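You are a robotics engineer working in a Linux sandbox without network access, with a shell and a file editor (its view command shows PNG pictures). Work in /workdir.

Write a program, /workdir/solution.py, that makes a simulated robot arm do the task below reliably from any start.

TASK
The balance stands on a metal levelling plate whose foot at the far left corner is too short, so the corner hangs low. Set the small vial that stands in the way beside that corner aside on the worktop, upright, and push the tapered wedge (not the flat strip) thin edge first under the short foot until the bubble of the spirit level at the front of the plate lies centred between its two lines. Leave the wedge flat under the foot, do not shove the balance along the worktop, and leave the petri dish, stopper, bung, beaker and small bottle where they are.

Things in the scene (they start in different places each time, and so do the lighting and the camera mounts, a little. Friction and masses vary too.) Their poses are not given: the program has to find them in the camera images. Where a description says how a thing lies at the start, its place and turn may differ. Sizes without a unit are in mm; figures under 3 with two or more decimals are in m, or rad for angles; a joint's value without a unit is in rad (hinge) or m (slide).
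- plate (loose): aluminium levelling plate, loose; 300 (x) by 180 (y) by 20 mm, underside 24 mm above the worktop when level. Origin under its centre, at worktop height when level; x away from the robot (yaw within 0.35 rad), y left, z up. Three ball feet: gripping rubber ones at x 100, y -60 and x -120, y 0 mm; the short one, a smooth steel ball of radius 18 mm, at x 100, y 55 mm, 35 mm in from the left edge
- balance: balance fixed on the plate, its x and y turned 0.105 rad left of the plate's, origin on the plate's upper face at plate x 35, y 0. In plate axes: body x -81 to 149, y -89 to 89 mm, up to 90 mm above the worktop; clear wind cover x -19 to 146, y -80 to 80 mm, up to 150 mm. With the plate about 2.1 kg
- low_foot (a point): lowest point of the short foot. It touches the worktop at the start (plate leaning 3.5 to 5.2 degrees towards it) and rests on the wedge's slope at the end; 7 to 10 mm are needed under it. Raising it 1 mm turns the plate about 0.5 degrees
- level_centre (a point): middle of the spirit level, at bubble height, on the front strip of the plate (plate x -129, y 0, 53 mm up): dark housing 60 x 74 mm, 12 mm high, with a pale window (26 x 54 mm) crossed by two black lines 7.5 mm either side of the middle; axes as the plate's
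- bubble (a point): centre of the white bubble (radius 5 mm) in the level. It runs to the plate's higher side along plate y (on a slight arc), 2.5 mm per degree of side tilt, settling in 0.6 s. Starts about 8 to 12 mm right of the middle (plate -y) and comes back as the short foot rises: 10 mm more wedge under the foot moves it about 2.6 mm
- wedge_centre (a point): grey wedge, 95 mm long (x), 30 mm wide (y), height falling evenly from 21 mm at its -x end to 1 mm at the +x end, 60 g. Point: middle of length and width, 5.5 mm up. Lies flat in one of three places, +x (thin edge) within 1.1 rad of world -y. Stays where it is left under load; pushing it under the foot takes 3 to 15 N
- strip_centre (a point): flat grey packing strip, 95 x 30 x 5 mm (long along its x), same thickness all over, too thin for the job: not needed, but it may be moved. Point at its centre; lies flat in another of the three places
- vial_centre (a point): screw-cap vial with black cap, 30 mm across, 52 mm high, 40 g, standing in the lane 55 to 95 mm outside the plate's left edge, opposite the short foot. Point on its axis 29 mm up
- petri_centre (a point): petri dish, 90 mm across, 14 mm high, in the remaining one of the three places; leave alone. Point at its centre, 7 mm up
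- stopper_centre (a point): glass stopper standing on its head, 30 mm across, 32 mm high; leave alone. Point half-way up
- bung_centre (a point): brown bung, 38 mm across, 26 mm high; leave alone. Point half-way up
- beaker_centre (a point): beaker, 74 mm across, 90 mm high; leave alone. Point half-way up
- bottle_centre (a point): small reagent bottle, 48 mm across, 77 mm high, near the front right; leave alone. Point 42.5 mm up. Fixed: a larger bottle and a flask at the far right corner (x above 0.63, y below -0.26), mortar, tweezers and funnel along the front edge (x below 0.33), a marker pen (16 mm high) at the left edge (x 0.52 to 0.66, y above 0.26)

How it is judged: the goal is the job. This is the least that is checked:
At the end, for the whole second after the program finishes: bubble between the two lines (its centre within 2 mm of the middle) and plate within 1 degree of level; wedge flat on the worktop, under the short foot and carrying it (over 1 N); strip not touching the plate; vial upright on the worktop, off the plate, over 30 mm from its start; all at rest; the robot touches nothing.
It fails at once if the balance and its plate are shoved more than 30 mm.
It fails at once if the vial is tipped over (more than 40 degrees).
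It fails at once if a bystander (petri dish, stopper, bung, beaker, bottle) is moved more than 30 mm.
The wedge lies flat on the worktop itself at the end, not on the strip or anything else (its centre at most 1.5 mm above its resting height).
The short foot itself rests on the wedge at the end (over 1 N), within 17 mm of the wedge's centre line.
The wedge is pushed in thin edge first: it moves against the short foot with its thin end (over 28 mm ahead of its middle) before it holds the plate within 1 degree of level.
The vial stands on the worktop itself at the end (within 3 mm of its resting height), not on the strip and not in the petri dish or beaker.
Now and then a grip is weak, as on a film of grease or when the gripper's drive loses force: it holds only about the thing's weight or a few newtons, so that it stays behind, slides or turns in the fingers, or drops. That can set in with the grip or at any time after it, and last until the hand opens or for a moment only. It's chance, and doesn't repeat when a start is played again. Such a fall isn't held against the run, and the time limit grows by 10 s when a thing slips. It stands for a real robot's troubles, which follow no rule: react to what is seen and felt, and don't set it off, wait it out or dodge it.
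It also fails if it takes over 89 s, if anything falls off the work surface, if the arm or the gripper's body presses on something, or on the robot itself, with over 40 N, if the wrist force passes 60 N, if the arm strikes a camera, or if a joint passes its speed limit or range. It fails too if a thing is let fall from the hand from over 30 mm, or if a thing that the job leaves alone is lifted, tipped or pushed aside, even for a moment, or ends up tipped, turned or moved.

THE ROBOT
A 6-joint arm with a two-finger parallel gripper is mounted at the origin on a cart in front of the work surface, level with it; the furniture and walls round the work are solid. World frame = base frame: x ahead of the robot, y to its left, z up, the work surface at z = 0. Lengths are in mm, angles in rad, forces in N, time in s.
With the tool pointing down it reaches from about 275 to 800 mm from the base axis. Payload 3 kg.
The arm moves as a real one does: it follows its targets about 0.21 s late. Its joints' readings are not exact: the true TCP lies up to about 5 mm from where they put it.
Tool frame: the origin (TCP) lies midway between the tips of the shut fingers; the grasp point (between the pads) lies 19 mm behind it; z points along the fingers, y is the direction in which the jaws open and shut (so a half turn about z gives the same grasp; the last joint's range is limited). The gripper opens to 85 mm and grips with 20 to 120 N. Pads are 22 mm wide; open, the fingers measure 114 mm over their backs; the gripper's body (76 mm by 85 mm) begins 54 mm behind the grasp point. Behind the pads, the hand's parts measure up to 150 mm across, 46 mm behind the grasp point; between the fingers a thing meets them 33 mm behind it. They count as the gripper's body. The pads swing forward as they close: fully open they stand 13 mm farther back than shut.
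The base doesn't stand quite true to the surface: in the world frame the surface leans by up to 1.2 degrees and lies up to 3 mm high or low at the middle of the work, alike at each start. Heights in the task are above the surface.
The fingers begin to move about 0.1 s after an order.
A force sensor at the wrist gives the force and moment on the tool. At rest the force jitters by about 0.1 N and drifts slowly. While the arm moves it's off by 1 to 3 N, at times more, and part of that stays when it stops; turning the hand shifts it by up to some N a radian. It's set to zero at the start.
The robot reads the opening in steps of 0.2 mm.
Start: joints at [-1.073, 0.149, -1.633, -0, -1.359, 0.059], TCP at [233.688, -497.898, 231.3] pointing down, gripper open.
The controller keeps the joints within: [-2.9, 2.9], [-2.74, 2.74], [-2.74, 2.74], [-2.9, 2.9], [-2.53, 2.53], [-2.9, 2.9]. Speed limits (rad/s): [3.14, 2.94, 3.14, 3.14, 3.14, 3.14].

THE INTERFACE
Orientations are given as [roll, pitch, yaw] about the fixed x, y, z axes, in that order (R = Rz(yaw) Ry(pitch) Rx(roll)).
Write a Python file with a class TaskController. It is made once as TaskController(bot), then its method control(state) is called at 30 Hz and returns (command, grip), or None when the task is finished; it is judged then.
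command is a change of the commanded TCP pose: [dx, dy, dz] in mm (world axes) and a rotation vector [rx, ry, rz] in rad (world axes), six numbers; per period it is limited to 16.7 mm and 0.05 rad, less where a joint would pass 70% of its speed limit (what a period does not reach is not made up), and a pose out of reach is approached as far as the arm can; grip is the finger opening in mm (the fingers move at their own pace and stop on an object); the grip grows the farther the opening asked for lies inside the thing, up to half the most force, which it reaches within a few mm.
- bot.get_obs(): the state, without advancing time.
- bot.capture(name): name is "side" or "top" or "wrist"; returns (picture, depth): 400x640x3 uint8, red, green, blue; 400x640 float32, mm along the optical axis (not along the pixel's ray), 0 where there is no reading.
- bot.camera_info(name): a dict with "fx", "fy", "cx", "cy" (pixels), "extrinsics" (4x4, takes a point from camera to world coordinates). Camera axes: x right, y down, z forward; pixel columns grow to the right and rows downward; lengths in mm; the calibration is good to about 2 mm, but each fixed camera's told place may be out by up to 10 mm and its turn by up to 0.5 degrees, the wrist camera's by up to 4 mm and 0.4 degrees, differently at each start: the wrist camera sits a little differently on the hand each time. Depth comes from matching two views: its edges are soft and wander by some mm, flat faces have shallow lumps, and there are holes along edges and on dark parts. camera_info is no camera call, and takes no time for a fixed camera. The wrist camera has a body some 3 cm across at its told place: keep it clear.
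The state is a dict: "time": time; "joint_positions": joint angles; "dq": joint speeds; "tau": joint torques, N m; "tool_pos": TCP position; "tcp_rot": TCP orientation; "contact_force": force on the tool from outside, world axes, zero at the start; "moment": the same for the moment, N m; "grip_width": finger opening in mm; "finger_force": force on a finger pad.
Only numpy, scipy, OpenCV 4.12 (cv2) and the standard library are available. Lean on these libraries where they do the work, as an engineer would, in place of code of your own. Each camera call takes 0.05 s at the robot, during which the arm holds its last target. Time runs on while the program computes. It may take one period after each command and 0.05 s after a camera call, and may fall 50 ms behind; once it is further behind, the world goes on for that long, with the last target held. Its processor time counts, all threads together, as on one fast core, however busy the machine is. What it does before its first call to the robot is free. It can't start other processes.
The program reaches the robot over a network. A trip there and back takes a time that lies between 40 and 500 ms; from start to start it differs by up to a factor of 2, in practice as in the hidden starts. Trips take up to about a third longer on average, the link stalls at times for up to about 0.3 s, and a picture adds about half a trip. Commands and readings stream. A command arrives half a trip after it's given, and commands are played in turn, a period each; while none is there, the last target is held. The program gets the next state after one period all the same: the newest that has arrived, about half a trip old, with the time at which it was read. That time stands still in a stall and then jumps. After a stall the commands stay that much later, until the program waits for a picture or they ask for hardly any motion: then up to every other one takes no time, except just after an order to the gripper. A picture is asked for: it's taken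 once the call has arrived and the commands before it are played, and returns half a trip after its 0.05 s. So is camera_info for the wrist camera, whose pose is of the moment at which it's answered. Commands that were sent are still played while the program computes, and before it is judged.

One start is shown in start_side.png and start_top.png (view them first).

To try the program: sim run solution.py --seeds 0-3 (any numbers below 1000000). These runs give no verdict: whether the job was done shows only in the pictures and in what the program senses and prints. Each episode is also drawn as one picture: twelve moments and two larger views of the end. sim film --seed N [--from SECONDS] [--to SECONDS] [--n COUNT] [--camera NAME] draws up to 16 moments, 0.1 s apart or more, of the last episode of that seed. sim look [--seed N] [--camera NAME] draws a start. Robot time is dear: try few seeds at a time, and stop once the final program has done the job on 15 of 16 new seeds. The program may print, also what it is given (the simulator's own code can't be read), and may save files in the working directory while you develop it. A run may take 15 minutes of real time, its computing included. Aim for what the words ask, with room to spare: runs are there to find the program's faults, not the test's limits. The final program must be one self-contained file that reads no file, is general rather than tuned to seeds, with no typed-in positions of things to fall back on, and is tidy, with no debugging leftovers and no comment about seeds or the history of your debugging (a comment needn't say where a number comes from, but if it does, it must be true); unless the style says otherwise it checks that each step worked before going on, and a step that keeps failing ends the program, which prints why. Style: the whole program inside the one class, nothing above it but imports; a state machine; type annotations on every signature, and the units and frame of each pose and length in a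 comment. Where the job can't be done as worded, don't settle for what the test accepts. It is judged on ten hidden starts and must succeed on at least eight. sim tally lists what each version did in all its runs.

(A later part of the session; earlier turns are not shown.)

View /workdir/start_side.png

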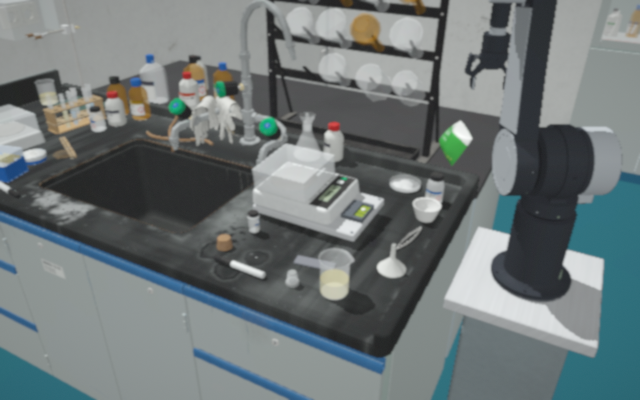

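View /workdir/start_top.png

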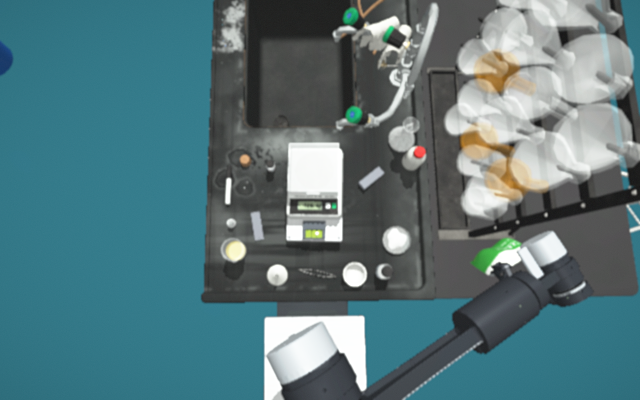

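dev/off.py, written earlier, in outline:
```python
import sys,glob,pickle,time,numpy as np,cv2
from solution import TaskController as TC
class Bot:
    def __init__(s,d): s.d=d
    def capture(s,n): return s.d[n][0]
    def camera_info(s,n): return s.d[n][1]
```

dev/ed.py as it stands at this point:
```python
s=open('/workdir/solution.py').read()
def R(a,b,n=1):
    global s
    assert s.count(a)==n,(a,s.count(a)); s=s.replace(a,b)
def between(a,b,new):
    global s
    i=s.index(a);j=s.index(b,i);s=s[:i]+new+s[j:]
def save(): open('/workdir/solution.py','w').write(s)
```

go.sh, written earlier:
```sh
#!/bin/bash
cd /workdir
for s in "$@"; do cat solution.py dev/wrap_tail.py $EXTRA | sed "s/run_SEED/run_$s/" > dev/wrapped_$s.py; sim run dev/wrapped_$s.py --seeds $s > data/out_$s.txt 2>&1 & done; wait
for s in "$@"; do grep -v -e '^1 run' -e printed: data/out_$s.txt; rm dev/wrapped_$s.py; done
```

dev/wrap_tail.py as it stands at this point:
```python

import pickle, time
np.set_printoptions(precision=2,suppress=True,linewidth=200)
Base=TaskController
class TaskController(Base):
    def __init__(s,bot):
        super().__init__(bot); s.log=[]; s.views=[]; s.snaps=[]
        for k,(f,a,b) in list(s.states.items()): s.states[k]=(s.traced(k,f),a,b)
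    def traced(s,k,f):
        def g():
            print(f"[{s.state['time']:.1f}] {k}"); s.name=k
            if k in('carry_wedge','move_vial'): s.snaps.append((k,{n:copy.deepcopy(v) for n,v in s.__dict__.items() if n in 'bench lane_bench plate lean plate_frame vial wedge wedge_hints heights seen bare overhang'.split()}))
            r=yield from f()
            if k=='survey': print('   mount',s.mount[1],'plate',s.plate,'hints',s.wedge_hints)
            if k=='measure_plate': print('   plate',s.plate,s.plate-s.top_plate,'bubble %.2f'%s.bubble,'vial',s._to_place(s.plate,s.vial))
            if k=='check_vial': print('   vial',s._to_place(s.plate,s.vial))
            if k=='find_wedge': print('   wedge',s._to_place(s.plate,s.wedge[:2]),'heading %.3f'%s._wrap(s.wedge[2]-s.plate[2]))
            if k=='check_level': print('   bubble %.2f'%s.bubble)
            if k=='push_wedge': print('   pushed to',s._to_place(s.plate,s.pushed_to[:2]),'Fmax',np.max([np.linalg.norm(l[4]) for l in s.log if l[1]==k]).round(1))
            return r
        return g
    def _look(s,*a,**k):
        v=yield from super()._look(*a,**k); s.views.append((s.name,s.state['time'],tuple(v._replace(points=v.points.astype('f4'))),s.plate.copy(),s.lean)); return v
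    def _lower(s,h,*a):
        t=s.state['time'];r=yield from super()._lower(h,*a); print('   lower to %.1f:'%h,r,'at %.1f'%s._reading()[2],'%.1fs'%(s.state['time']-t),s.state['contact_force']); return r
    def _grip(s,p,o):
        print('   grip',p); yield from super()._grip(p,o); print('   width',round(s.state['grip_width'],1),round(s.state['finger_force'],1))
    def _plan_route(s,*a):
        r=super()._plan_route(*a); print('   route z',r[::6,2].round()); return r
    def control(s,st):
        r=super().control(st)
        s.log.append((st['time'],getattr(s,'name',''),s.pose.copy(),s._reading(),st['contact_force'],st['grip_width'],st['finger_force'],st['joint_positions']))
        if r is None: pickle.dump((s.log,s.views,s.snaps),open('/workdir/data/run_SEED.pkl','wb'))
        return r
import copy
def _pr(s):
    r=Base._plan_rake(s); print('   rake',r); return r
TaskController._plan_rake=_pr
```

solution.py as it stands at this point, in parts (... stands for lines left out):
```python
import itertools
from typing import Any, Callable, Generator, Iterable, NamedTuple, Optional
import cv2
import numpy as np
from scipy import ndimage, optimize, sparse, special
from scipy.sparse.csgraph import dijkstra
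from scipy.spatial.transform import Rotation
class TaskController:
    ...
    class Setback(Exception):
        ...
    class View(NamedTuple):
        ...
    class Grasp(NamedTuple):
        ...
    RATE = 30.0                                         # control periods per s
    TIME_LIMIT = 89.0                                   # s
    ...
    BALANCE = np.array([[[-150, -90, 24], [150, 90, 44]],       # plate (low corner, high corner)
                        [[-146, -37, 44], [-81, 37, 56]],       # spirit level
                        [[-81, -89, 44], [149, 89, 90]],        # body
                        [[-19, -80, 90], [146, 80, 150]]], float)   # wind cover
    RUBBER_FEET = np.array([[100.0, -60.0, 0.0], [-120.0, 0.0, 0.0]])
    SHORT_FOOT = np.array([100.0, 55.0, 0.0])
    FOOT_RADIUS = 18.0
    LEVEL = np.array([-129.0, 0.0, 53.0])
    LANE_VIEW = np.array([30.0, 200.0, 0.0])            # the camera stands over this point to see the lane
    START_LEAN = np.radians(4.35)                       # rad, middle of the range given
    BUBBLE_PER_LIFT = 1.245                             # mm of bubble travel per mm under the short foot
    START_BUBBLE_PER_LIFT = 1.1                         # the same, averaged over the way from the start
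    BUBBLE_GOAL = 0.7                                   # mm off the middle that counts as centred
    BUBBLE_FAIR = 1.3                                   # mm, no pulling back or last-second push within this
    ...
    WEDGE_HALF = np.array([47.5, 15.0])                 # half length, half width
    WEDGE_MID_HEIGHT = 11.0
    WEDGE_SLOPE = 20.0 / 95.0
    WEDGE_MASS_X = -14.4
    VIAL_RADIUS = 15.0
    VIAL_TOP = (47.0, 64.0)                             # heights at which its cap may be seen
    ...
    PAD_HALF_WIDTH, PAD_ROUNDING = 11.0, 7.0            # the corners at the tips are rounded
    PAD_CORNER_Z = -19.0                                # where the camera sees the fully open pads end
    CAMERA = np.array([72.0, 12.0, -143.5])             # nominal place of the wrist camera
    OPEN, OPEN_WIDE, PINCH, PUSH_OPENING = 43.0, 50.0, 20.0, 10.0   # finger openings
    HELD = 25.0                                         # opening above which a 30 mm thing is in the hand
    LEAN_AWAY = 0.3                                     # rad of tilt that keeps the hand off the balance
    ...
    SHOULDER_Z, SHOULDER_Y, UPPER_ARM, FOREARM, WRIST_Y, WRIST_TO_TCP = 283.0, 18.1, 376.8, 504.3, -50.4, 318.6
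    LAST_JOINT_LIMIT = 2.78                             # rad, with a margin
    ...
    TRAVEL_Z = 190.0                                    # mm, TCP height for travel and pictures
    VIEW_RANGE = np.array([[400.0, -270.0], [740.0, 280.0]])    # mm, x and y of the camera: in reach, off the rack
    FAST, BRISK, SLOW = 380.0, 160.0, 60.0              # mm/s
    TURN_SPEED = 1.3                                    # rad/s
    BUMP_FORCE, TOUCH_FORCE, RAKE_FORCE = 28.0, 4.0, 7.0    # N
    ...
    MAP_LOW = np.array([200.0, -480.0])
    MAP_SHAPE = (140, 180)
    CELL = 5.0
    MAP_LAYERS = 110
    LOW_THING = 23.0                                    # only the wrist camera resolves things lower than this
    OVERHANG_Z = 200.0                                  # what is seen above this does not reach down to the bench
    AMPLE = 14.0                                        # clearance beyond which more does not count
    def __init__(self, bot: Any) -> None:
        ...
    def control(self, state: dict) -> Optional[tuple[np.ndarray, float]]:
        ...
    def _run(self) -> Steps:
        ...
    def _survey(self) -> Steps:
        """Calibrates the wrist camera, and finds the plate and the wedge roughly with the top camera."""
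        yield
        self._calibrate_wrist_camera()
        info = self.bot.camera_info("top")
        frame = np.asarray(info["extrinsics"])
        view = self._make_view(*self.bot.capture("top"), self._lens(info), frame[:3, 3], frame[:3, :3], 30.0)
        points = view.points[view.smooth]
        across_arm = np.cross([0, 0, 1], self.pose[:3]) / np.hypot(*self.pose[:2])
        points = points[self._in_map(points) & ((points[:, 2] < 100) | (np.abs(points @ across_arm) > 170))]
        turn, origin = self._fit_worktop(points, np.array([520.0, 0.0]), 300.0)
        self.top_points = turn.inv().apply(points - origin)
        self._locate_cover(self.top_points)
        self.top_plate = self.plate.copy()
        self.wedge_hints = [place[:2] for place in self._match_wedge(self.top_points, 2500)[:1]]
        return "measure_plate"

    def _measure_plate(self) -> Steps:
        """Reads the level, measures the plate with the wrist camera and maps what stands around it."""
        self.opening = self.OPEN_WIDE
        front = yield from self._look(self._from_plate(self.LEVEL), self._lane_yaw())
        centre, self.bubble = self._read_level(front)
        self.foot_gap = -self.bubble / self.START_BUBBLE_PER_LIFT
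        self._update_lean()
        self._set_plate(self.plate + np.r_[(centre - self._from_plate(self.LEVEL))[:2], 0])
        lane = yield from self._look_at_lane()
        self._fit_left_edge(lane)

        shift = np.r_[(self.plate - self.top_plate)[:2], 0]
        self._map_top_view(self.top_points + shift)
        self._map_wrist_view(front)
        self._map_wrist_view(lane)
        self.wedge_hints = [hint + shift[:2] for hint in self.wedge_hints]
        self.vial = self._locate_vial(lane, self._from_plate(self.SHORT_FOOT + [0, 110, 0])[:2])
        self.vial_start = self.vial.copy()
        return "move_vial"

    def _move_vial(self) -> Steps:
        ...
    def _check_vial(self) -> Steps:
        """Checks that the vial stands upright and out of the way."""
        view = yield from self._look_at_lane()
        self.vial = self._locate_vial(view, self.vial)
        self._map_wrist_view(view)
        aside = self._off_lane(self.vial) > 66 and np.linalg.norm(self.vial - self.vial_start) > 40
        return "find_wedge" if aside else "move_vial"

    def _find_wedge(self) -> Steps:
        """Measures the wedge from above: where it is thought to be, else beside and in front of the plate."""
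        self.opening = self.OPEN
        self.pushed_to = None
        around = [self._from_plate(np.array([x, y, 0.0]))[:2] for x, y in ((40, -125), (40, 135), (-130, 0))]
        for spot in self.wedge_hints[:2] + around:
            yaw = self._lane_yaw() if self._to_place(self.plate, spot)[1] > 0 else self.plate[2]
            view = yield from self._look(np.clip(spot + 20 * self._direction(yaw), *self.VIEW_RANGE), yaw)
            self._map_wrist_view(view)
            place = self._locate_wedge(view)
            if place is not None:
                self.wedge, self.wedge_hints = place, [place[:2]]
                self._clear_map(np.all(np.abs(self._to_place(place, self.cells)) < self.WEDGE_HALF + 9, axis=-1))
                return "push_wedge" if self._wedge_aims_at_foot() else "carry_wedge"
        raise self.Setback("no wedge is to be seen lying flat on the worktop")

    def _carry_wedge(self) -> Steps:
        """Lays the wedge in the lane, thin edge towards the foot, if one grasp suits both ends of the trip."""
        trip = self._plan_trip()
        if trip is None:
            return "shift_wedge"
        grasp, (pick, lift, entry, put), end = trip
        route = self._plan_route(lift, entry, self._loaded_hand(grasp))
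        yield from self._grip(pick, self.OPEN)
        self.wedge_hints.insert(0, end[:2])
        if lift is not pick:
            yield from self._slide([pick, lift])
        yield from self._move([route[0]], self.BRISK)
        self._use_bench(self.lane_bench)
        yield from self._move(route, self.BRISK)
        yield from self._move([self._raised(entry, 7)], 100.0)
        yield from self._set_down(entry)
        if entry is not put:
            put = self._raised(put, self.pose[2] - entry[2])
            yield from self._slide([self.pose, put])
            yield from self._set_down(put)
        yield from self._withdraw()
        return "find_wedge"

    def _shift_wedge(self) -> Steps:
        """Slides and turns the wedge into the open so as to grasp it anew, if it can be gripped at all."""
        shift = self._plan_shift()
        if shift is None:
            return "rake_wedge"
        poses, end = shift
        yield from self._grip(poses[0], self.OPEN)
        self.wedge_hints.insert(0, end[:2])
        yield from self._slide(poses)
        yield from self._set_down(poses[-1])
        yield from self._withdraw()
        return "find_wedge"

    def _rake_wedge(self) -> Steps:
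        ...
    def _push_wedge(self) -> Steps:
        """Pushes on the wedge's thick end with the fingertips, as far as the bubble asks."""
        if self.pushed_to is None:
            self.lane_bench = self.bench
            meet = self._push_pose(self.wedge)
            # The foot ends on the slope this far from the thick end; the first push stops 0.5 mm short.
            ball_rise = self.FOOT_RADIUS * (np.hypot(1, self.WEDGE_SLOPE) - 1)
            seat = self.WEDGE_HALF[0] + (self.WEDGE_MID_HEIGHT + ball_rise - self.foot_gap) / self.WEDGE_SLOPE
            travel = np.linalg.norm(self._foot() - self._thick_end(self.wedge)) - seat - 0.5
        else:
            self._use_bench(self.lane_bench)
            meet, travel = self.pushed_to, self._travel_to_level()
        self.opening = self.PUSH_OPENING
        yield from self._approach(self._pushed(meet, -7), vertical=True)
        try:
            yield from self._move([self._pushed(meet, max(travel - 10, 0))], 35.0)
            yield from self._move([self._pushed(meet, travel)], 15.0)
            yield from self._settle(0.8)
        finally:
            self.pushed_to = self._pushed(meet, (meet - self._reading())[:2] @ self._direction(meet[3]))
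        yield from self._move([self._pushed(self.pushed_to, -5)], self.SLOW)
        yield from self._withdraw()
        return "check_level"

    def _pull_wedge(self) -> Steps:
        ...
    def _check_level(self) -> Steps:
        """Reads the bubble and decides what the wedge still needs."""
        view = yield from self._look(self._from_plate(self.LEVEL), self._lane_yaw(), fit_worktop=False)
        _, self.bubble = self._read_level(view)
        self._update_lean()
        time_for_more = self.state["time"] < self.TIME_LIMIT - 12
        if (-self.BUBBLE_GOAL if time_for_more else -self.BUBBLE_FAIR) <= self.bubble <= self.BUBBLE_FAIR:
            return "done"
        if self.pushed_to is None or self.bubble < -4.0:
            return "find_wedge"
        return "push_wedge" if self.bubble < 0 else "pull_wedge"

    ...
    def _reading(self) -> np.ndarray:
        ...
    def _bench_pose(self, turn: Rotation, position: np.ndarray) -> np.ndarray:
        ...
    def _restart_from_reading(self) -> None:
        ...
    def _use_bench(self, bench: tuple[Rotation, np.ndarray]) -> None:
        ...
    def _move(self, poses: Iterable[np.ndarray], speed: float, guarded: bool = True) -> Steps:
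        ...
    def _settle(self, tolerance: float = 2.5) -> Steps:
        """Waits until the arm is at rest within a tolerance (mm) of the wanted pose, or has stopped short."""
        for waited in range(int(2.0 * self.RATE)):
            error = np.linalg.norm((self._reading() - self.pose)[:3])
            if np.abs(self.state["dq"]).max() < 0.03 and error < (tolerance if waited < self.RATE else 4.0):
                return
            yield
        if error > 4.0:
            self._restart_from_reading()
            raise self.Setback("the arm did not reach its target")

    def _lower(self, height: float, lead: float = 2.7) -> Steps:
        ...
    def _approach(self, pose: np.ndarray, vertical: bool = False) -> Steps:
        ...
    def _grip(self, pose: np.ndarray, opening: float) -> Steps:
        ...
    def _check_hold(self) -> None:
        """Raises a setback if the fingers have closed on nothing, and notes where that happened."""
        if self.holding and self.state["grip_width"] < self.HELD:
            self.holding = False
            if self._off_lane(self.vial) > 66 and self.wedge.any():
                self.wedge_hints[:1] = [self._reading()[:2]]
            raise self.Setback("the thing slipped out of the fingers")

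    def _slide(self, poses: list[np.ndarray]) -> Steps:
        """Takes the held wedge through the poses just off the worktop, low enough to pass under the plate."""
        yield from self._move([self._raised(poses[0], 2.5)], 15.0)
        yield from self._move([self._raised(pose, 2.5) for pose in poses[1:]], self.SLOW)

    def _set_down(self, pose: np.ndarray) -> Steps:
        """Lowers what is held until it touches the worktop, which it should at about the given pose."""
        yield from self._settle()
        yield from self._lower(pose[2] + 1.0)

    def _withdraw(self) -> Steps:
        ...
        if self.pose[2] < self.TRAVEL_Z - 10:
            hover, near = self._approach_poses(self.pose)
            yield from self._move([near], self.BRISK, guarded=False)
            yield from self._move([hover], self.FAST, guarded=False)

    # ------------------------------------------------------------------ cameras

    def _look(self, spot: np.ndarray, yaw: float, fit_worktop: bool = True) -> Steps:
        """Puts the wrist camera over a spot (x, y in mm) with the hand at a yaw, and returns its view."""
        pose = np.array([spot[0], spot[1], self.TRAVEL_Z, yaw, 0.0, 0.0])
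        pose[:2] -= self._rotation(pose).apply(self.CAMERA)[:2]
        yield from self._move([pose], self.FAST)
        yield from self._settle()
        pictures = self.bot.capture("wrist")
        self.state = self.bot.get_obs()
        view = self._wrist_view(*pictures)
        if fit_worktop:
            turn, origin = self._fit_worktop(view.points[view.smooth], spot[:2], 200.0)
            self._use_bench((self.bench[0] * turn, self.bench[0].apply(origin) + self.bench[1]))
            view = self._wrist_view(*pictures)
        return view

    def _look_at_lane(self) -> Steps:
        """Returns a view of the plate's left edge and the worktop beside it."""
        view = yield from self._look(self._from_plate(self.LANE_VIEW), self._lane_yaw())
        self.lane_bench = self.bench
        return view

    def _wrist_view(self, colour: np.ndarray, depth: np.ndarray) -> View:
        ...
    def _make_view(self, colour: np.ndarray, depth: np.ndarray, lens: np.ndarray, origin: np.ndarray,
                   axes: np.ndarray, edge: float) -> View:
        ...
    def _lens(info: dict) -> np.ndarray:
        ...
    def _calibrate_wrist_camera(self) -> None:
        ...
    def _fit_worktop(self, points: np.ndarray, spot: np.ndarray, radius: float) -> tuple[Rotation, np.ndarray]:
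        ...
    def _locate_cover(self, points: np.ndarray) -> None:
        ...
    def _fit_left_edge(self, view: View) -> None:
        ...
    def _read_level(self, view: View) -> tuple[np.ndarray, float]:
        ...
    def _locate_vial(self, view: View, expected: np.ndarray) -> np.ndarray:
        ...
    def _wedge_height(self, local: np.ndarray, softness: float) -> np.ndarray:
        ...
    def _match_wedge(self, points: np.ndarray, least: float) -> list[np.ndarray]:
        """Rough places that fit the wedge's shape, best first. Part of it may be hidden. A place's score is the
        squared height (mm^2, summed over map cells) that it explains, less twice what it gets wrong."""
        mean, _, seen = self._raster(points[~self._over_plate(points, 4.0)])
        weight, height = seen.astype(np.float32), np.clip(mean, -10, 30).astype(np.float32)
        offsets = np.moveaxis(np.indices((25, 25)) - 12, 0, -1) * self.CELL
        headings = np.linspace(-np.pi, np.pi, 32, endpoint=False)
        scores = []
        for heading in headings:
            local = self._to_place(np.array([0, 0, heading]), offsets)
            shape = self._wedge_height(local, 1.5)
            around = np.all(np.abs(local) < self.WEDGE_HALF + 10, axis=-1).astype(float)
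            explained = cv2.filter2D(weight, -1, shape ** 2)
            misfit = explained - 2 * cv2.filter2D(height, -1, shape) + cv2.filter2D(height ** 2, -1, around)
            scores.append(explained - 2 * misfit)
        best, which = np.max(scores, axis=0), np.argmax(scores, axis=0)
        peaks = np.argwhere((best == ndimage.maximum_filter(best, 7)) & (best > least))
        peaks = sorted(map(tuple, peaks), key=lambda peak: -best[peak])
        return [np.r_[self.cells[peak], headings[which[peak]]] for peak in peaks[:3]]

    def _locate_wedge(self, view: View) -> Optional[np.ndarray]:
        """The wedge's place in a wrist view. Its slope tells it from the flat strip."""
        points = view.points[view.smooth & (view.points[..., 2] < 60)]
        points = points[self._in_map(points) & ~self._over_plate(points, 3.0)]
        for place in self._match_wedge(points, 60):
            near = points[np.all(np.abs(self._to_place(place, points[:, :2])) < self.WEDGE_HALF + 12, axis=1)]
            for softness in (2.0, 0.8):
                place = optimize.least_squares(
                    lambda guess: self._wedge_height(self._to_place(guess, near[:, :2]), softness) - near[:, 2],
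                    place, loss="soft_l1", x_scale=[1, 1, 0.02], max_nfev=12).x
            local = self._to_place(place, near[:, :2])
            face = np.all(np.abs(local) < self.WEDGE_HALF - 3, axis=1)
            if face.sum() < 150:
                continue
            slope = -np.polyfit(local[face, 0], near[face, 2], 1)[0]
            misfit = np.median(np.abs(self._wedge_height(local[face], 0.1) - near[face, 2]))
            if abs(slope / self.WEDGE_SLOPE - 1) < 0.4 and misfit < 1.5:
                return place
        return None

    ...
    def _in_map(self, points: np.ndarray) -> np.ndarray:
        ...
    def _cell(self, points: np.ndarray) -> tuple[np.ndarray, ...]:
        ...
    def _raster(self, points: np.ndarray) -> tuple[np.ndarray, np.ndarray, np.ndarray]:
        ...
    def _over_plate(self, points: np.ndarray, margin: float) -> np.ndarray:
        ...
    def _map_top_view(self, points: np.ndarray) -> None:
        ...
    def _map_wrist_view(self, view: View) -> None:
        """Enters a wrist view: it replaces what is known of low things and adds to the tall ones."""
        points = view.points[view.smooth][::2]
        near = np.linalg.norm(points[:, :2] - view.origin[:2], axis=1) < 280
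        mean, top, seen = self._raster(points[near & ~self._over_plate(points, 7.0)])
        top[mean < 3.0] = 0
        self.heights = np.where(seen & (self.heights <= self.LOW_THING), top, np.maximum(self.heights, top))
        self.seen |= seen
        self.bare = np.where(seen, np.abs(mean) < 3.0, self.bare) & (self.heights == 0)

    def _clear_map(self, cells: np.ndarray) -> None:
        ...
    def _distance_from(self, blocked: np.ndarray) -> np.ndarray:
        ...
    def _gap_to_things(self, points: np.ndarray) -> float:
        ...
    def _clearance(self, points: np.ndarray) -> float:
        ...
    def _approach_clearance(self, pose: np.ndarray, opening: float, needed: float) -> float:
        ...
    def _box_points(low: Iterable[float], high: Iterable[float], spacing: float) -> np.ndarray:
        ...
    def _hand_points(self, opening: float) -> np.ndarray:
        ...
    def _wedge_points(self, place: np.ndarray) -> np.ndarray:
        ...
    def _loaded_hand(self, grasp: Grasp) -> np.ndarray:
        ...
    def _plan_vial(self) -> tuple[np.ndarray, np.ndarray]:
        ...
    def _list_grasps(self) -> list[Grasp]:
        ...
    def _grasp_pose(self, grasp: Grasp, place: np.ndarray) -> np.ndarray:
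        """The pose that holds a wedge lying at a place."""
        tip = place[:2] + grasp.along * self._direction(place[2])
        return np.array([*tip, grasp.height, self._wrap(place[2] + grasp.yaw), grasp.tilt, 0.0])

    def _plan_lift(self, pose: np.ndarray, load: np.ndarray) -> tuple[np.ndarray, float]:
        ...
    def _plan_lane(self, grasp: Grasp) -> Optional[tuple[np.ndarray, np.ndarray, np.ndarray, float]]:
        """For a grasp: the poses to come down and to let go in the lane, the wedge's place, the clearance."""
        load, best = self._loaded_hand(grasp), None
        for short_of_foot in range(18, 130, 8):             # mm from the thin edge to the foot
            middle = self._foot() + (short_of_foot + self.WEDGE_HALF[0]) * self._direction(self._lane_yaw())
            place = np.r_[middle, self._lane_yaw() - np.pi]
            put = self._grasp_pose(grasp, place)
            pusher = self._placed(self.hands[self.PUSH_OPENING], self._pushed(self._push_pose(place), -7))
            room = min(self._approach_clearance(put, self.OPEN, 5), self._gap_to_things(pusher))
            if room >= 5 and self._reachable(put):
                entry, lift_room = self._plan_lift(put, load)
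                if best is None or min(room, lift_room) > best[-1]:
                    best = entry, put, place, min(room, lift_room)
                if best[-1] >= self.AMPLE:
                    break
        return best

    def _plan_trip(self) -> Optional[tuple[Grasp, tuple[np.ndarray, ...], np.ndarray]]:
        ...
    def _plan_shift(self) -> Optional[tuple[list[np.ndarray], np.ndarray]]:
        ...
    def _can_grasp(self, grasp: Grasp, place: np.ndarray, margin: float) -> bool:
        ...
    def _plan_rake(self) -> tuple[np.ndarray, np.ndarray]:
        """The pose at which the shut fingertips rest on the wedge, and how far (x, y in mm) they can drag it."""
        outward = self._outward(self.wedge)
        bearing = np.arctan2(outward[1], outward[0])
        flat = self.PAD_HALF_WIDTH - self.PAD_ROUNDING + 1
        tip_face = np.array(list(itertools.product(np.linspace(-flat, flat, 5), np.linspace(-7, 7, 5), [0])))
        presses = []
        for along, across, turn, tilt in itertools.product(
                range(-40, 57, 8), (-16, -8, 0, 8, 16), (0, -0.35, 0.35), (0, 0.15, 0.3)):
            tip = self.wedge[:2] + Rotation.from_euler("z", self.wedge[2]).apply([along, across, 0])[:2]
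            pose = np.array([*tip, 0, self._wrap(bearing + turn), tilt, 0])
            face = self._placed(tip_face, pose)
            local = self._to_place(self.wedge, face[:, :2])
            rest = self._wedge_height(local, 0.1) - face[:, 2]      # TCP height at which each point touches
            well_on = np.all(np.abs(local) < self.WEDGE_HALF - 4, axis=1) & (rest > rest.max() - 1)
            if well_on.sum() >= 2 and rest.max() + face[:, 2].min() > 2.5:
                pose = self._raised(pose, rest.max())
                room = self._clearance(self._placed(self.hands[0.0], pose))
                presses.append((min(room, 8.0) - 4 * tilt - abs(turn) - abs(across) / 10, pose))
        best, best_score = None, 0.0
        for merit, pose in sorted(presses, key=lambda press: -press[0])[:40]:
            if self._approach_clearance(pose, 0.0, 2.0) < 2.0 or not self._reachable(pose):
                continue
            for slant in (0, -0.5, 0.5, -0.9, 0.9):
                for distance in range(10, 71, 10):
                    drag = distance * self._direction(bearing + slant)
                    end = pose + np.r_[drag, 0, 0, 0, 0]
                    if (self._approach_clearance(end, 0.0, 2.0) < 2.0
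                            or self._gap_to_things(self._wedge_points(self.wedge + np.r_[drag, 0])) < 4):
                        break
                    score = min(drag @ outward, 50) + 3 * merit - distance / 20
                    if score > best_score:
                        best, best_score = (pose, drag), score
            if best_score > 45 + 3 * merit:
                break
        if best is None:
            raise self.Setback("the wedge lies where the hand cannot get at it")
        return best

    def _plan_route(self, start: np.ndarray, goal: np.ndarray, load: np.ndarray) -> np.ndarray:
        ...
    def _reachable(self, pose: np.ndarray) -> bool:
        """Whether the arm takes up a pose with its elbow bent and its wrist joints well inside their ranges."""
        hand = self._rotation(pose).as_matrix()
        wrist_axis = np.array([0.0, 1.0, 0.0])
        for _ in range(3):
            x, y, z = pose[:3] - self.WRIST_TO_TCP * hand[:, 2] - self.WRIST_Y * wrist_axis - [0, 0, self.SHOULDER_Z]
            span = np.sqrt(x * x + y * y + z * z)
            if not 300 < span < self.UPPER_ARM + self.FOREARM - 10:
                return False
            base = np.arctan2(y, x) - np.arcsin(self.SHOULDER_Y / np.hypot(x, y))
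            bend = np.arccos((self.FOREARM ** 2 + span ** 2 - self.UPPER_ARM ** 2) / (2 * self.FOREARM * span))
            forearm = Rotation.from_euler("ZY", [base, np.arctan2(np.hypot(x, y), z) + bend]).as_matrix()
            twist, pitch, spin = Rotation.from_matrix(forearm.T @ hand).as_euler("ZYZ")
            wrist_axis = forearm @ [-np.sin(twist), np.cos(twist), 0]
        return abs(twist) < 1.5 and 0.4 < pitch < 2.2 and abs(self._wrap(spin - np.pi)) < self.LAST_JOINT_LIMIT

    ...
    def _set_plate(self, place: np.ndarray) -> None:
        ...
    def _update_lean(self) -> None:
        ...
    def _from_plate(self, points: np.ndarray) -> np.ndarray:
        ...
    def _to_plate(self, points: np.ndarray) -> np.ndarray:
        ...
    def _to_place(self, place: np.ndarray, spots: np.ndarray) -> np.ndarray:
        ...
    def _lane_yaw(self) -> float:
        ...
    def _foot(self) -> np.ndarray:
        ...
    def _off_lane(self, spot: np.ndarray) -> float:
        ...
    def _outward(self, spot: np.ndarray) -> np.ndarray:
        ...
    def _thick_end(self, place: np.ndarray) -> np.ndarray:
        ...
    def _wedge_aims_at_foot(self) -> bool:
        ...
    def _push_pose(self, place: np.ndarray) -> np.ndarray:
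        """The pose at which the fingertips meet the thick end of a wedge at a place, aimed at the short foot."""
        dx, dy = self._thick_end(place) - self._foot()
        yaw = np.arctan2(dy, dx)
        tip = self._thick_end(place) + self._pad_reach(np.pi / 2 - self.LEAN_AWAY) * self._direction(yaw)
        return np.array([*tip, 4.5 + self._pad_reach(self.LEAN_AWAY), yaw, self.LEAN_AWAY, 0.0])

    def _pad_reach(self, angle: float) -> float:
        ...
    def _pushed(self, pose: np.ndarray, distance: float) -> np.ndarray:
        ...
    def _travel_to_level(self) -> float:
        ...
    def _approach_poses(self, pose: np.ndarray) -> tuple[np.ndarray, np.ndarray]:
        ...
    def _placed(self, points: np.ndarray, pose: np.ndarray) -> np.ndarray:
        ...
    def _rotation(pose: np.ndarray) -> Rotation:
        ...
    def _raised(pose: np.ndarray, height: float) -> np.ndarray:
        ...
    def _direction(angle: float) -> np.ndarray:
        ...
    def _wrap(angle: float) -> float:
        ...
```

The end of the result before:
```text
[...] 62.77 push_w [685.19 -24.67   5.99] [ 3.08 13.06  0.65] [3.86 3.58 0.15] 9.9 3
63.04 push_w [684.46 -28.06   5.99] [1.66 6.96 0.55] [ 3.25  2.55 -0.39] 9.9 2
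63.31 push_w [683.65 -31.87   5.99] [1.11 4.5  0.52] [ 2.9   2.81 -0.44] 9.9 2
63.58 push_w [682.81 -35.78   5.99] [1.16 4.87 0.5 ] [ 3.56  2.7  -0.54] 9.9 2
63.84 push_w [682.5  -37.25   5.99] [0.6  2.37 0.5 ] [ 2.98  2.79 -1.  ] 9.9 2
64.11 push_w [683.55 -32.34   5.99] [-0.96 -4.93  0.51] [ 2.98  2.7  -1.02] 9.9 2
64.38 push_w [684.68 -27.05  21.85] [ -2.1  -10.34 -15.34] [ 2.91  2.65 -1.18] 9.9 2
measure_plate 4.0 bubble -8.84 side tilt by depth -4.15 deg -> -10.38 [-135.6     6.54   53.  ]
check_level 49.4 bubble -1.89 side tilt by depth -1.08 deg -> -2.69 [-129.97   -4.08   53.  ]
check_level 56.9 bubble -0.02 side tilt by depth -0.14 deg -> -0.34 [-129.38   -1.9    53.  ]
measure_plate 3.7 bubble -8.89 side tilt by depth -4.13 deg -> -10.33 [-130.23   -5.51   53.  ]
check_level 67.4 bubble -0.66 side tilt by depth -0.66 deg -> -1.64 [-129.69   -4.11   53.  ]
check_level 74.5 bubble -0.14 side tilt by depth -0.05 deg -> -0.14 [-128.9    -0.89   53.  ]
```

```bash
cd /workdir/dev; cat > pl.py <<'E'
from off import *
for seed in sys.argv[1:]:
  log,views,snaps=pickle.load(open(f'../data/run_{seed}.pkl','rb'))
  c=TC(None);plate=views[-1][3]
  for name,t,v,_,lean in views:
    v=TC.View(*v);c._set_plate(plate)
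    if np.linalg.norm(c._to_place(plate,v.origin[:2])-[-129,0])>60: continue
    c.bubble=c._read_level(v)[1];c._update_lean();q=c._to_plate(v.points[v.smooth])
    k=(abs(q[:,0]+19)<10)&(abs(q[:,1])<65)&(q[:,2]>100)&(q[:,2]<138)
    A=np.c_[q[k,1],q[k,2]-120,np.ones(k.sum())];w=np.linalg.lstsq(A,q[k,0],rcond=None)[0]
    print(seed,name,'bubble %.2f'%c.bubble,'cover front: yaw %.4f x %.1f'%(-w[0],w[2]),'level',c._to_plate(c._read_level(v)[0])[:2])
E
python3 pl.py 3 10 52
```

```text
3 measure_plate bubble -7.74 cover front: yaw 0.0023 x -10.5 level [-129.     -0.49]
3 check_level bubble -1.84 cover front: yaw -0.0075 x -10.7 level [-128.96   -0.93]
3 check_level bubble 0.14 cover front: yaw -0.0075 x -10.7 level [-128.91   -0.87]
10 measure_plate bubble -8.84 cover front: yaw 0.0002 x -10.7 level [-128.98   -0.3 ]
10 check_level bubble -0.68 cover front: yaw -0.0097 x -11.0 level [-128.73   -0.67]
10 check_level bubble -0.14 cover front: yaw -0.0101 x -11.1 level [-128.83   -0.71]
52 measure_plate bubble -8.92 cover front: yaw 0.0008 x -10.5 level [-128.93   -0.87]
52 check_level bubble -1.92 cover front: yaw -0.0299 x -11.2 level [-129.21   -1.1 ]
52 check_level bubble -0.03 cover front: yaw -0.0271 x -11.2 level [-129.15   -1.08]
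```

```bash
cd /workdir/dev; python3 - <<'E'
from ed import *
# yaw unwinding
R("return np.array([*tip, grasp.height, self._wrap(place[2] + grasp.yaw), grasp.tilt, 0.0])","return np.array([*tip, grasp.height, self._unwound(tip, place[2] + grasp.yaw), grasp.tilt, 0.0])")
R("pose = np.array([*tip, 0, self._wrap(bearing + turn), tilt, 0])","pose = np.array([*tip, 0, self._unwound(tip, bearing + turn), tilt, 0])")
R("""        return abs(twist) < 1.5 and 0.4 < pitch < 2.2 and abs(self._wrap(spin - np.pi)) < self.LAST_JOINT_LIMIT
""","""        upright = base - pose[3]                            # the last joint if the hand pointed straight down
        last_joint = upright + self._wrap(spin - np.pi - upright)
        return abs(twist) < 1.5 and 0.4 < pitch < 2.2 and max(abs(upright), abs(last_joint)) < self.LAST_JOINT_LIMIT

    def _unwound(self, spot: np.ndarray, yaw: float) -> float:
        \"\"\"The same yaw, in the turn that keeps the last joint nearest its middle with the TCP at a spot (mm).\"\"\"
        bearing = np.arctan2(spot[1], spot[0])
        return bearing + self._wrap(yaw - bearing)
""")
R("""        if error > 4.0:
            self._restart""","""        if error > 4.0 and np.linalg.norm(self.state["contact_force"]) < 6.0:
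            self._restart""")
# slides
between("    def _slide(","    def _set_down",'''    def _slide(self, poses: list[np.ndarray], place: np.ndarray) -> Steps:
        """Takes the held wedge through the poses just off the worktop, low enough to be at a place under the plate."""
        points = self._wedge_points(place)
        points[:, 2] = self.WEDGE_MID_HEIGHT - self.WEDGE_SLOPE * self._to_place(place, points[:, :2])[:, 0]
        headroom = self.BALANCE[0, 0, 2] - self._to_plate(points[self._over_plate(points, 8.0)])[:, 2]
        lift = np.clip(headroom.min(initial=np.inf) - 1, 2.0, 6.0)
        yield from self._move([self._raised(poses[0], lift)], 25.0)
        yield from self._move([self._raised(pose, lift) for pose in poses[1:]], self.SLOW)

''')
R("self._slide([pick, lift])","self._slide([pick, lift], self.wedge)")
R("self._slide([self.pose, put])","self._slide([self._raised(entry, put[2] - entry[2]), put], end)")
R("self._slide(poses)","self._slide(poses, self.wedge)")
R("put = self._raised(put, self.pose[2] - entry[2])","put = self._raised(put, self.pose[2] - entry[2] - 1.0)")
R("""        load, best = self._loaded_hand(grasp), None
""","""        load, best, best_score = self._loaded_hand(grasp), None, -np.inf
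""")
R("""                if best is None or min(room, lift_room) > best[-1]:
                    best = entry, put, place, min(room, lift_room)
                if best[-1] >= self.AMPLE:
                    break
""","""                room = min(room, lift_room, self.AMPLE)
                score = room - (0 if entry is put else 2)   # better without sliding it in
                if score > best_score:
                    best, best_score = (entry, put, place, room), score
                if score >= self.AMPLE:
                    break
""")
# push
R("""            travel = np.linalg.norm(self._foot() - self._thick_end(self.wedge)) - seat - 0.5
""","""            distance = np.linalg.norm(self._foot() - self._thick_end(self.wedge))
            travel, free_run = distance - seat, max(0.0, distance - 2 * self.WEDGE_HALF[0] - 5)
""")
R("; the first push stops 0.5 mm short.",".")
R("meet, travel = self.pushed_to, self._travel_to_level()","meet, travel, free_run = self.pushed_to, self._travel_to_level(), 0.0")
R("""self._pushed(meet, max(travel - 10, 0))], 35.0)
            yield from self._move([self._pushed(meet, travel)], 15.0)
            yield from self._settle(0.8)""","""self._pushed(meet, min(free_run, travel))], 40.0)
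            yield from self._move([self._pushed(meet, travel)], 18.0)
            yield from self._settle(1.2)""")
R("4.5 + self._pad_reach(self.LEAN_AWAY)","5.5 + self._pad_reach(self.LEAN_AWAY)")
# peeking
between("    def _find_wedge","    def _carry_wedge",'''    def _find_wedge(self) -> Steps:
        """Measures the wedge with the wrist camera, from one viewpoint after another until it shows."""
        self.opening = self.OPEN
        self.pushed_to = None
        for pose in self._wedge_viewpoints():
            view = yield from self._look(pose)
            self._map_wrist_view(view)
            place = self._locate_wedge(view)
            if place is not None:
                self.wedge, self.wedge_hints = place, [place[:2]]
                self._clear_map(np.all(np.abs(self._to_place(place, self.cells)) < self.WEDGE_HALF + 9, axis=-1))
                return "push_wedge" if self._wedge_aims_at_foot() else "carry_wedge"
        raise self.Setback("no wedge is to be seen lying flat on the worktop")

''')
between("    def _look(self","        pictures = self.bot",'''    def _viewpoint(self, spot: np.ndarray, yaw: float) -> np.ndarray:
        """The pose at travel height that has the wrist camera over a spot (x, y in mm)."""
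        pose = np.array([spot[0], spot[1], self.TRAVEL_Z, yaw, 0.0, 0.0])
        pose[:2] -= self._rotation(pose).apply(self.CAMERA)[:2]
        return pose

    def _wedge_viewpoints(self) -> Iterable[np.ndarray]:
        """Poses to look for the wedge from: over where it is thought to be, then on either side of the plate
        from above and, low and leaning, under its edge, and last over the front of the plate."""
        def over(spot: np.ndarray) -> np.ndarray:
            yaw = self._lane_yaw() if self._to_place(self.plate, spot[:2])[1] > 0 else self.plate[2]
            return self._viewpoint(np.clip(spot[:2] + 20 * self._direction(yaw), *self.VIEW_RANGE), yaw)

        yield from map(over, self.wedge_hints[:2])
        for side in (-1, 1):
            yield over(self._from_plate(np.array([40.0, side * 135, 0])))
            for x in (0.0, -40.0, -80.0):
                spot = self._from_plate(np.array([x, side * 140, 0]))[:2]
                pose = np.array([*spot, 70, self.plate[2] + side * np.pi / 2, 0.25, 0])
                if self._approach_clearance(pose, self.OPEN, 10) >= 10 and self._reachable(pose):
                    yield pose
                    break
        yield over(self._from_plate(self.LEVEL))

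    def _look(self, pose: np.ndarray, fit_worktop: bool = True) -> Steps:
        """Goes to a pose and returns the wrist camera's view. The hand ends at travel height."""
        hover, near = self._approach_poses(pose)
        yield from self._move([pose] if pose[2] >= self.TRAVEL_Z else [hover, near, pose], self.FAST)
        yield from self._settle()
''')
R("""self._fit_worktop(view.points[view.smooth], spot[:2], 200.0)""","""self._fit_worktop(view.points[view.smooth], view.origin[:2], 200.0)""")
R("""            view = self._wrist_view(*pictures)
        return view
""","""            view = self._wrist_view(*pictures)
        yield from self._withdraw()
        return view
""")
R("self._look(self._from_plate(self.LEVEL), self._lane_yaw())","self._look(self._viewpoint(self._from_plate(self.LEVEL), self._lane_yaw()))")
R("self._look(self._from_plate(self.LEVEL), self._lane_yaw(), fit_worktop=False)","self._look(self._viewpoint(self._from_plate(self.LEVEL), self._lane_yaw()), False)")
R("self._look(self._from_plate(self.LANE_VIEW), self._lane_yaw())","self._look(self._viewpoint(self._from_plate(self.LANE_VIEW), self._lane_yaw()))")
R("        mean, _, seen = self._raster(points[~self._over_plate(points, 4.0)])","        mean, _, seen = self._raster(points)")
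R("self._match_wedge(self.top_points, 2500)[:1]]","self._match_wedge(beside, 2500)[:1]]")
R("        self.wedge_hints = [place[:2] for","        beside = self.top_points[~self._over_plate(self.top_points, 4.0)]\n        self.wedge_hints = [place[:2] for")
R("        points = points[self._in_map(points) & ~self._over_plate(points, 3.0)]\n","        on_plate = self._over_plate(points, 4.0) & (self._to_plate(points)[:, 2] > self.BALANCE[0, 0, 2] - 5)\n        points = points[self._in_map(points) & ~on_plate]\n")
R("""        self.bare = np.where(seen, np.abs(mean) < 3.0, self.bare) & (self.heights == 0)
""","""        self.bare = np.where(seen, np.abs(mean) < 3.0, self.bare) & (self.heights == 0)
        self._clear_map(np.zeros(self.MAP_SHAPE, bool))
""")
# rake: rounded tip, more lean
R("""        flat = self.PAD_HALF_WIDTH - self.PAD_ROUNDING + 1
        tip_face = np.array(list(itertools.product(np.linspace(-flat, flat, 5), np.linspace(-7, 7, 5), [0])))
""","""        x, y = np.array(list(itertools.product(np.linspace(-10, 10, 9), np.linspace(-7, 7, 5)))).T
        beyond_flat = np.maximum(np.abs(x) - self.PAD_HALF_WIDTH + self.PAD_ROUNDING, 0)
        tip_face = np.c_[x, y, np.sqrt(self.PAD_ROUNDING ** 2 - beyond_flat ** 2) - self.PAD_ROUNDING]
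""")
R("range(-40, 57, 8), (-16, -8, 0, 8, 16), (0, -0.35, 0.35), (0, 0.15, 0.3)):","range(-41, 50, 7), (-14, -7, 0, 7, 14), (0, -0.35, 0.35), (0, 0.15, 0.3, 0.45, 0.6)):")
R("self.WEDGE_HALF - 4, axis=1) & (rest > rest.max() - 1)","self.WEDGE_HALF - 3, axis=1) & (rest > rest.max() - 0.5)")
R("rest.max() + face[:, 2].min() > 2.5:","rest.max() + face[:, 2].min() > 1.8:")
save()
E
python3 - <<'E'
s=open('wrap_tail.py').read()
s=s.replace("tuple(v._replace(points=v.points.astype('f4')))","tuple(v._replace(points=v.points.astype('f4'))) if len(s.views)<12 else None")
s=s.replace("'bench lane_bench plate lean plate_frame vial wedge wedge_hints heights seen bare overhang'","'bench lane_bench plate lean plate_frame vial wedge wedge_hints heights seen bare'")
s=s.replace("pickle.dump((s.log,s.views,s.snaps)","pickle.dump((s.log,[v for v in s.views if v[2]],[(k,dict(d,overhang=s.overhang)) for k,d in s.snaps])")
open('wrap_tail.py','w').write(s)
E
./go.sh 19 15 52; python3 pl.py 52 15
```

```text
seed 19: ran (73.53 s, 7.82 s of it while the program computed)
  peaks (forces smoothed over 0.04 s; joint_speed as a share of its limit): {'wrist_N': 5.21, 'joint_speed': 0.38}
    [0.0] survey
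       mount [  72.85   14.42 -143.63] plate [569.34 -83.47  -0.26] hints [array([442.5, 302.5])]
    [0.0] measure_plate
       plate [559.68 -94.96  -0.27] [ -9.66 -11.5   -0.01] bubble -8.34 vial [103.88 162.55]
    [5.8] move_vial
       grip [701.75  27.64  17.     1.23   0.3    0.  ]
       lower to 17.0: False at 19.4 0.5s [-1.01 -0.69 -0.13]
       width 28.2 35.5
       lower to 18.0: False at 20.5 1.5s [-0.67 -0.81 -0.44]
    [14.2] check_vial
       vial [ 14.46 169.5 ]
    [15.4] find_wedge
    33.8 s, find_wedge: no wedge is to be seen lying flat on the worktop
    [33.8] find_wedge
    52.7 s, find_wedge: no wedge is to be seen lying flat on the worktop
    [52.7] find_wedge
    71.6 s, find_wedge: no wedge is to be seen lying flat on the worktop
    giving up: no wedge is to be seen lying flat on the worktop
seed 19 drawn, picture: /workdir/pics/film_45_19.png
seed 15: ran (67.9 s, 2.69 s of it while the program computed)
  peaks (forces smoothed over 0.04 s; joint_speed as a share of its limit): {'wrist_N': 22.49, 'joint_speed': 0.45}
    [0.0] survey
       mount [  71.37   15.98 -141.13] plate [ 532.74 -101.83   -0.27] hints [array([ 527.5, -217.5])]
    [0.0] measure_plate
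       plate [ 531.12 -110.07   -0.28] [-1.62 -8.24 -0.01] bubble -8.88 vial [104.51 156.7 ]
    [5.6] move_vial
       grip [671.86   6.52  17.     1.06   0.3    0.  ]
       lower to 17.0: False at 19.4 0.4s [-2.13 -1.46  0.4 ]
       width 27.9 58.9
       lower to 18.0: False at 20.5 0.8s [-2.17 -1.96  0.05]
    [13.4] check_vial
       vial [191.4  135.26]
    [15.0] find_wedge
       wedge [  20.67 -112.08] heading 0.069
    [17.2] carry_wedge
    [17.2] shift_wedge
    [17.2] rake_wedge
       rake (array([ 486.84, -216.41,   20.38,   -1.85,    0.15,    0.  ]), array([-13.78, -48.06]))
       lower to 15.4: True at 20.2 1.4s [-0.32 -0.94  4.67]
    [27.3] find_wedge
       wedge [  15.83 -145.82] heading 0.255
    [29.7] carry_wedge
       route z [31. 28. 26. 52. 62. 62. 62. 38. 52. 38. 32. 23. 19. 19.]
       grip [ 470.15 -253.74    5.44   -3.17    0.45    0.  ]
       lower to 5.4: False at 7.7 0.4s [ 0.03 -2.33  0.46]
       width 28.2 61.9
       lower to 6.4: False at 8.7 1.6s [-1.57 -1.88 -0.07]
    [47.8] find_wedge
       wedge [ 98.88 173.84] heading -1.586
    [49.2] push_wedge
       pushed to [ 99.83 127.84] Fmax 11.6
    [57.6] check_level
       bubble -0.86
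    [59.5] push_wedge
       pushed to [ 99.84 125.64] Fmax 11.6
    [64.6] check_level
       bubble -0.15
    done at 66.5 s: the bubble is -0.15 mm off the middle
seed 15 drawn, picture: /workdir/pics/film_43_15.png
seed 52: ran (53.09 s, 1.51 s of it while the program computed)
  peaks (forces smoothed over 0.04 s; joint_speed as a share of its limit): {'wrist_N': 14.02, 'joint_speed': 0.41}
    [0.0] survey
       mount [  74.89   12.74 -147.21] plate [535.49  -0.59  -0.3 ] hints [array([ 477.5, -262.5])]
    [0.0] measure_plate
       plate [531.63   9.07  -0.3 ] [-3.86  9.67  0.01] bubble -8.96 vial [ 94.23 146.64]
    [5.7] move_vial
       grip [663.38 115.78  17.     1.34   0.3    0.  ]
       lower to 17.0: False at 19.4 0.5s [ 1.06  0.12 -0.21]
       width 27.9 59.8
       lower to 18.0: False at 20.3 0.8s [ 1.54 -0.02  0.03]
    [13.3] check_vial
       vial [181.81 151.53]
    [15.0] find_wedge
       wedge [  14.93 -272.94] heading -2.353
    [17.4] carry_wedge
       route z [48. 69. 64. 61. 64. 62. 62. 62. 66. 74. 66. 33. 32. 30. 25.]
       grip [ 482.61 -247.29    4.49    0.49    0.3     0.  ]
       lower to 4.5: False at 6.9 0.4s [ 0.63 -0.32 -0.22]
       width 28.2 61.4
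       lower to 5.5: False at 7.9 1.0s [ 1.15  0.27 -0.55]
    [32.3] find_wedge
       wedge [ 99.99 176.79] heading -1.575
    [33.7] push_wedge
       pushed to [100.08 127.47] Fmax 9.9
    [42.2] check_level
       bubble -1.43
    [44.2] push_wedge
       pushed to [100.08 123.04] Fmax 9.9
    [49.5] check_level
       bubble -0.08
    done at 51.6 s: the bubble is -0.08 mm off the middle
seed 52 drawn, picture: /workdir/pics/film_44_52.png
52 measure_plate bubble -8.97 cover front: yaw 0.0016 x -10.5 level [-128.95   -0.68]
52 check_level bubble -1.43 cover front: yaw -0.0302 x -11.3 level [-129.24   -0.92]
52 check_level bubble -0.08 cover front: yaw -0.0280 x -11.2 level [-129.21   -0.91]
15 measure_plate bubble -8.88 cover front: yaw 0.0022 x -10.5 level [-129.05   -0.9 ]
15 check_level bubble -0.86 cover front: yaw -0.0201 x -11.1 level [-129.04   -1.12]
15 check_level bubble -0.15 cover front: yaw -0.0188 x -11.1 level [-129.14   -1.11]
```

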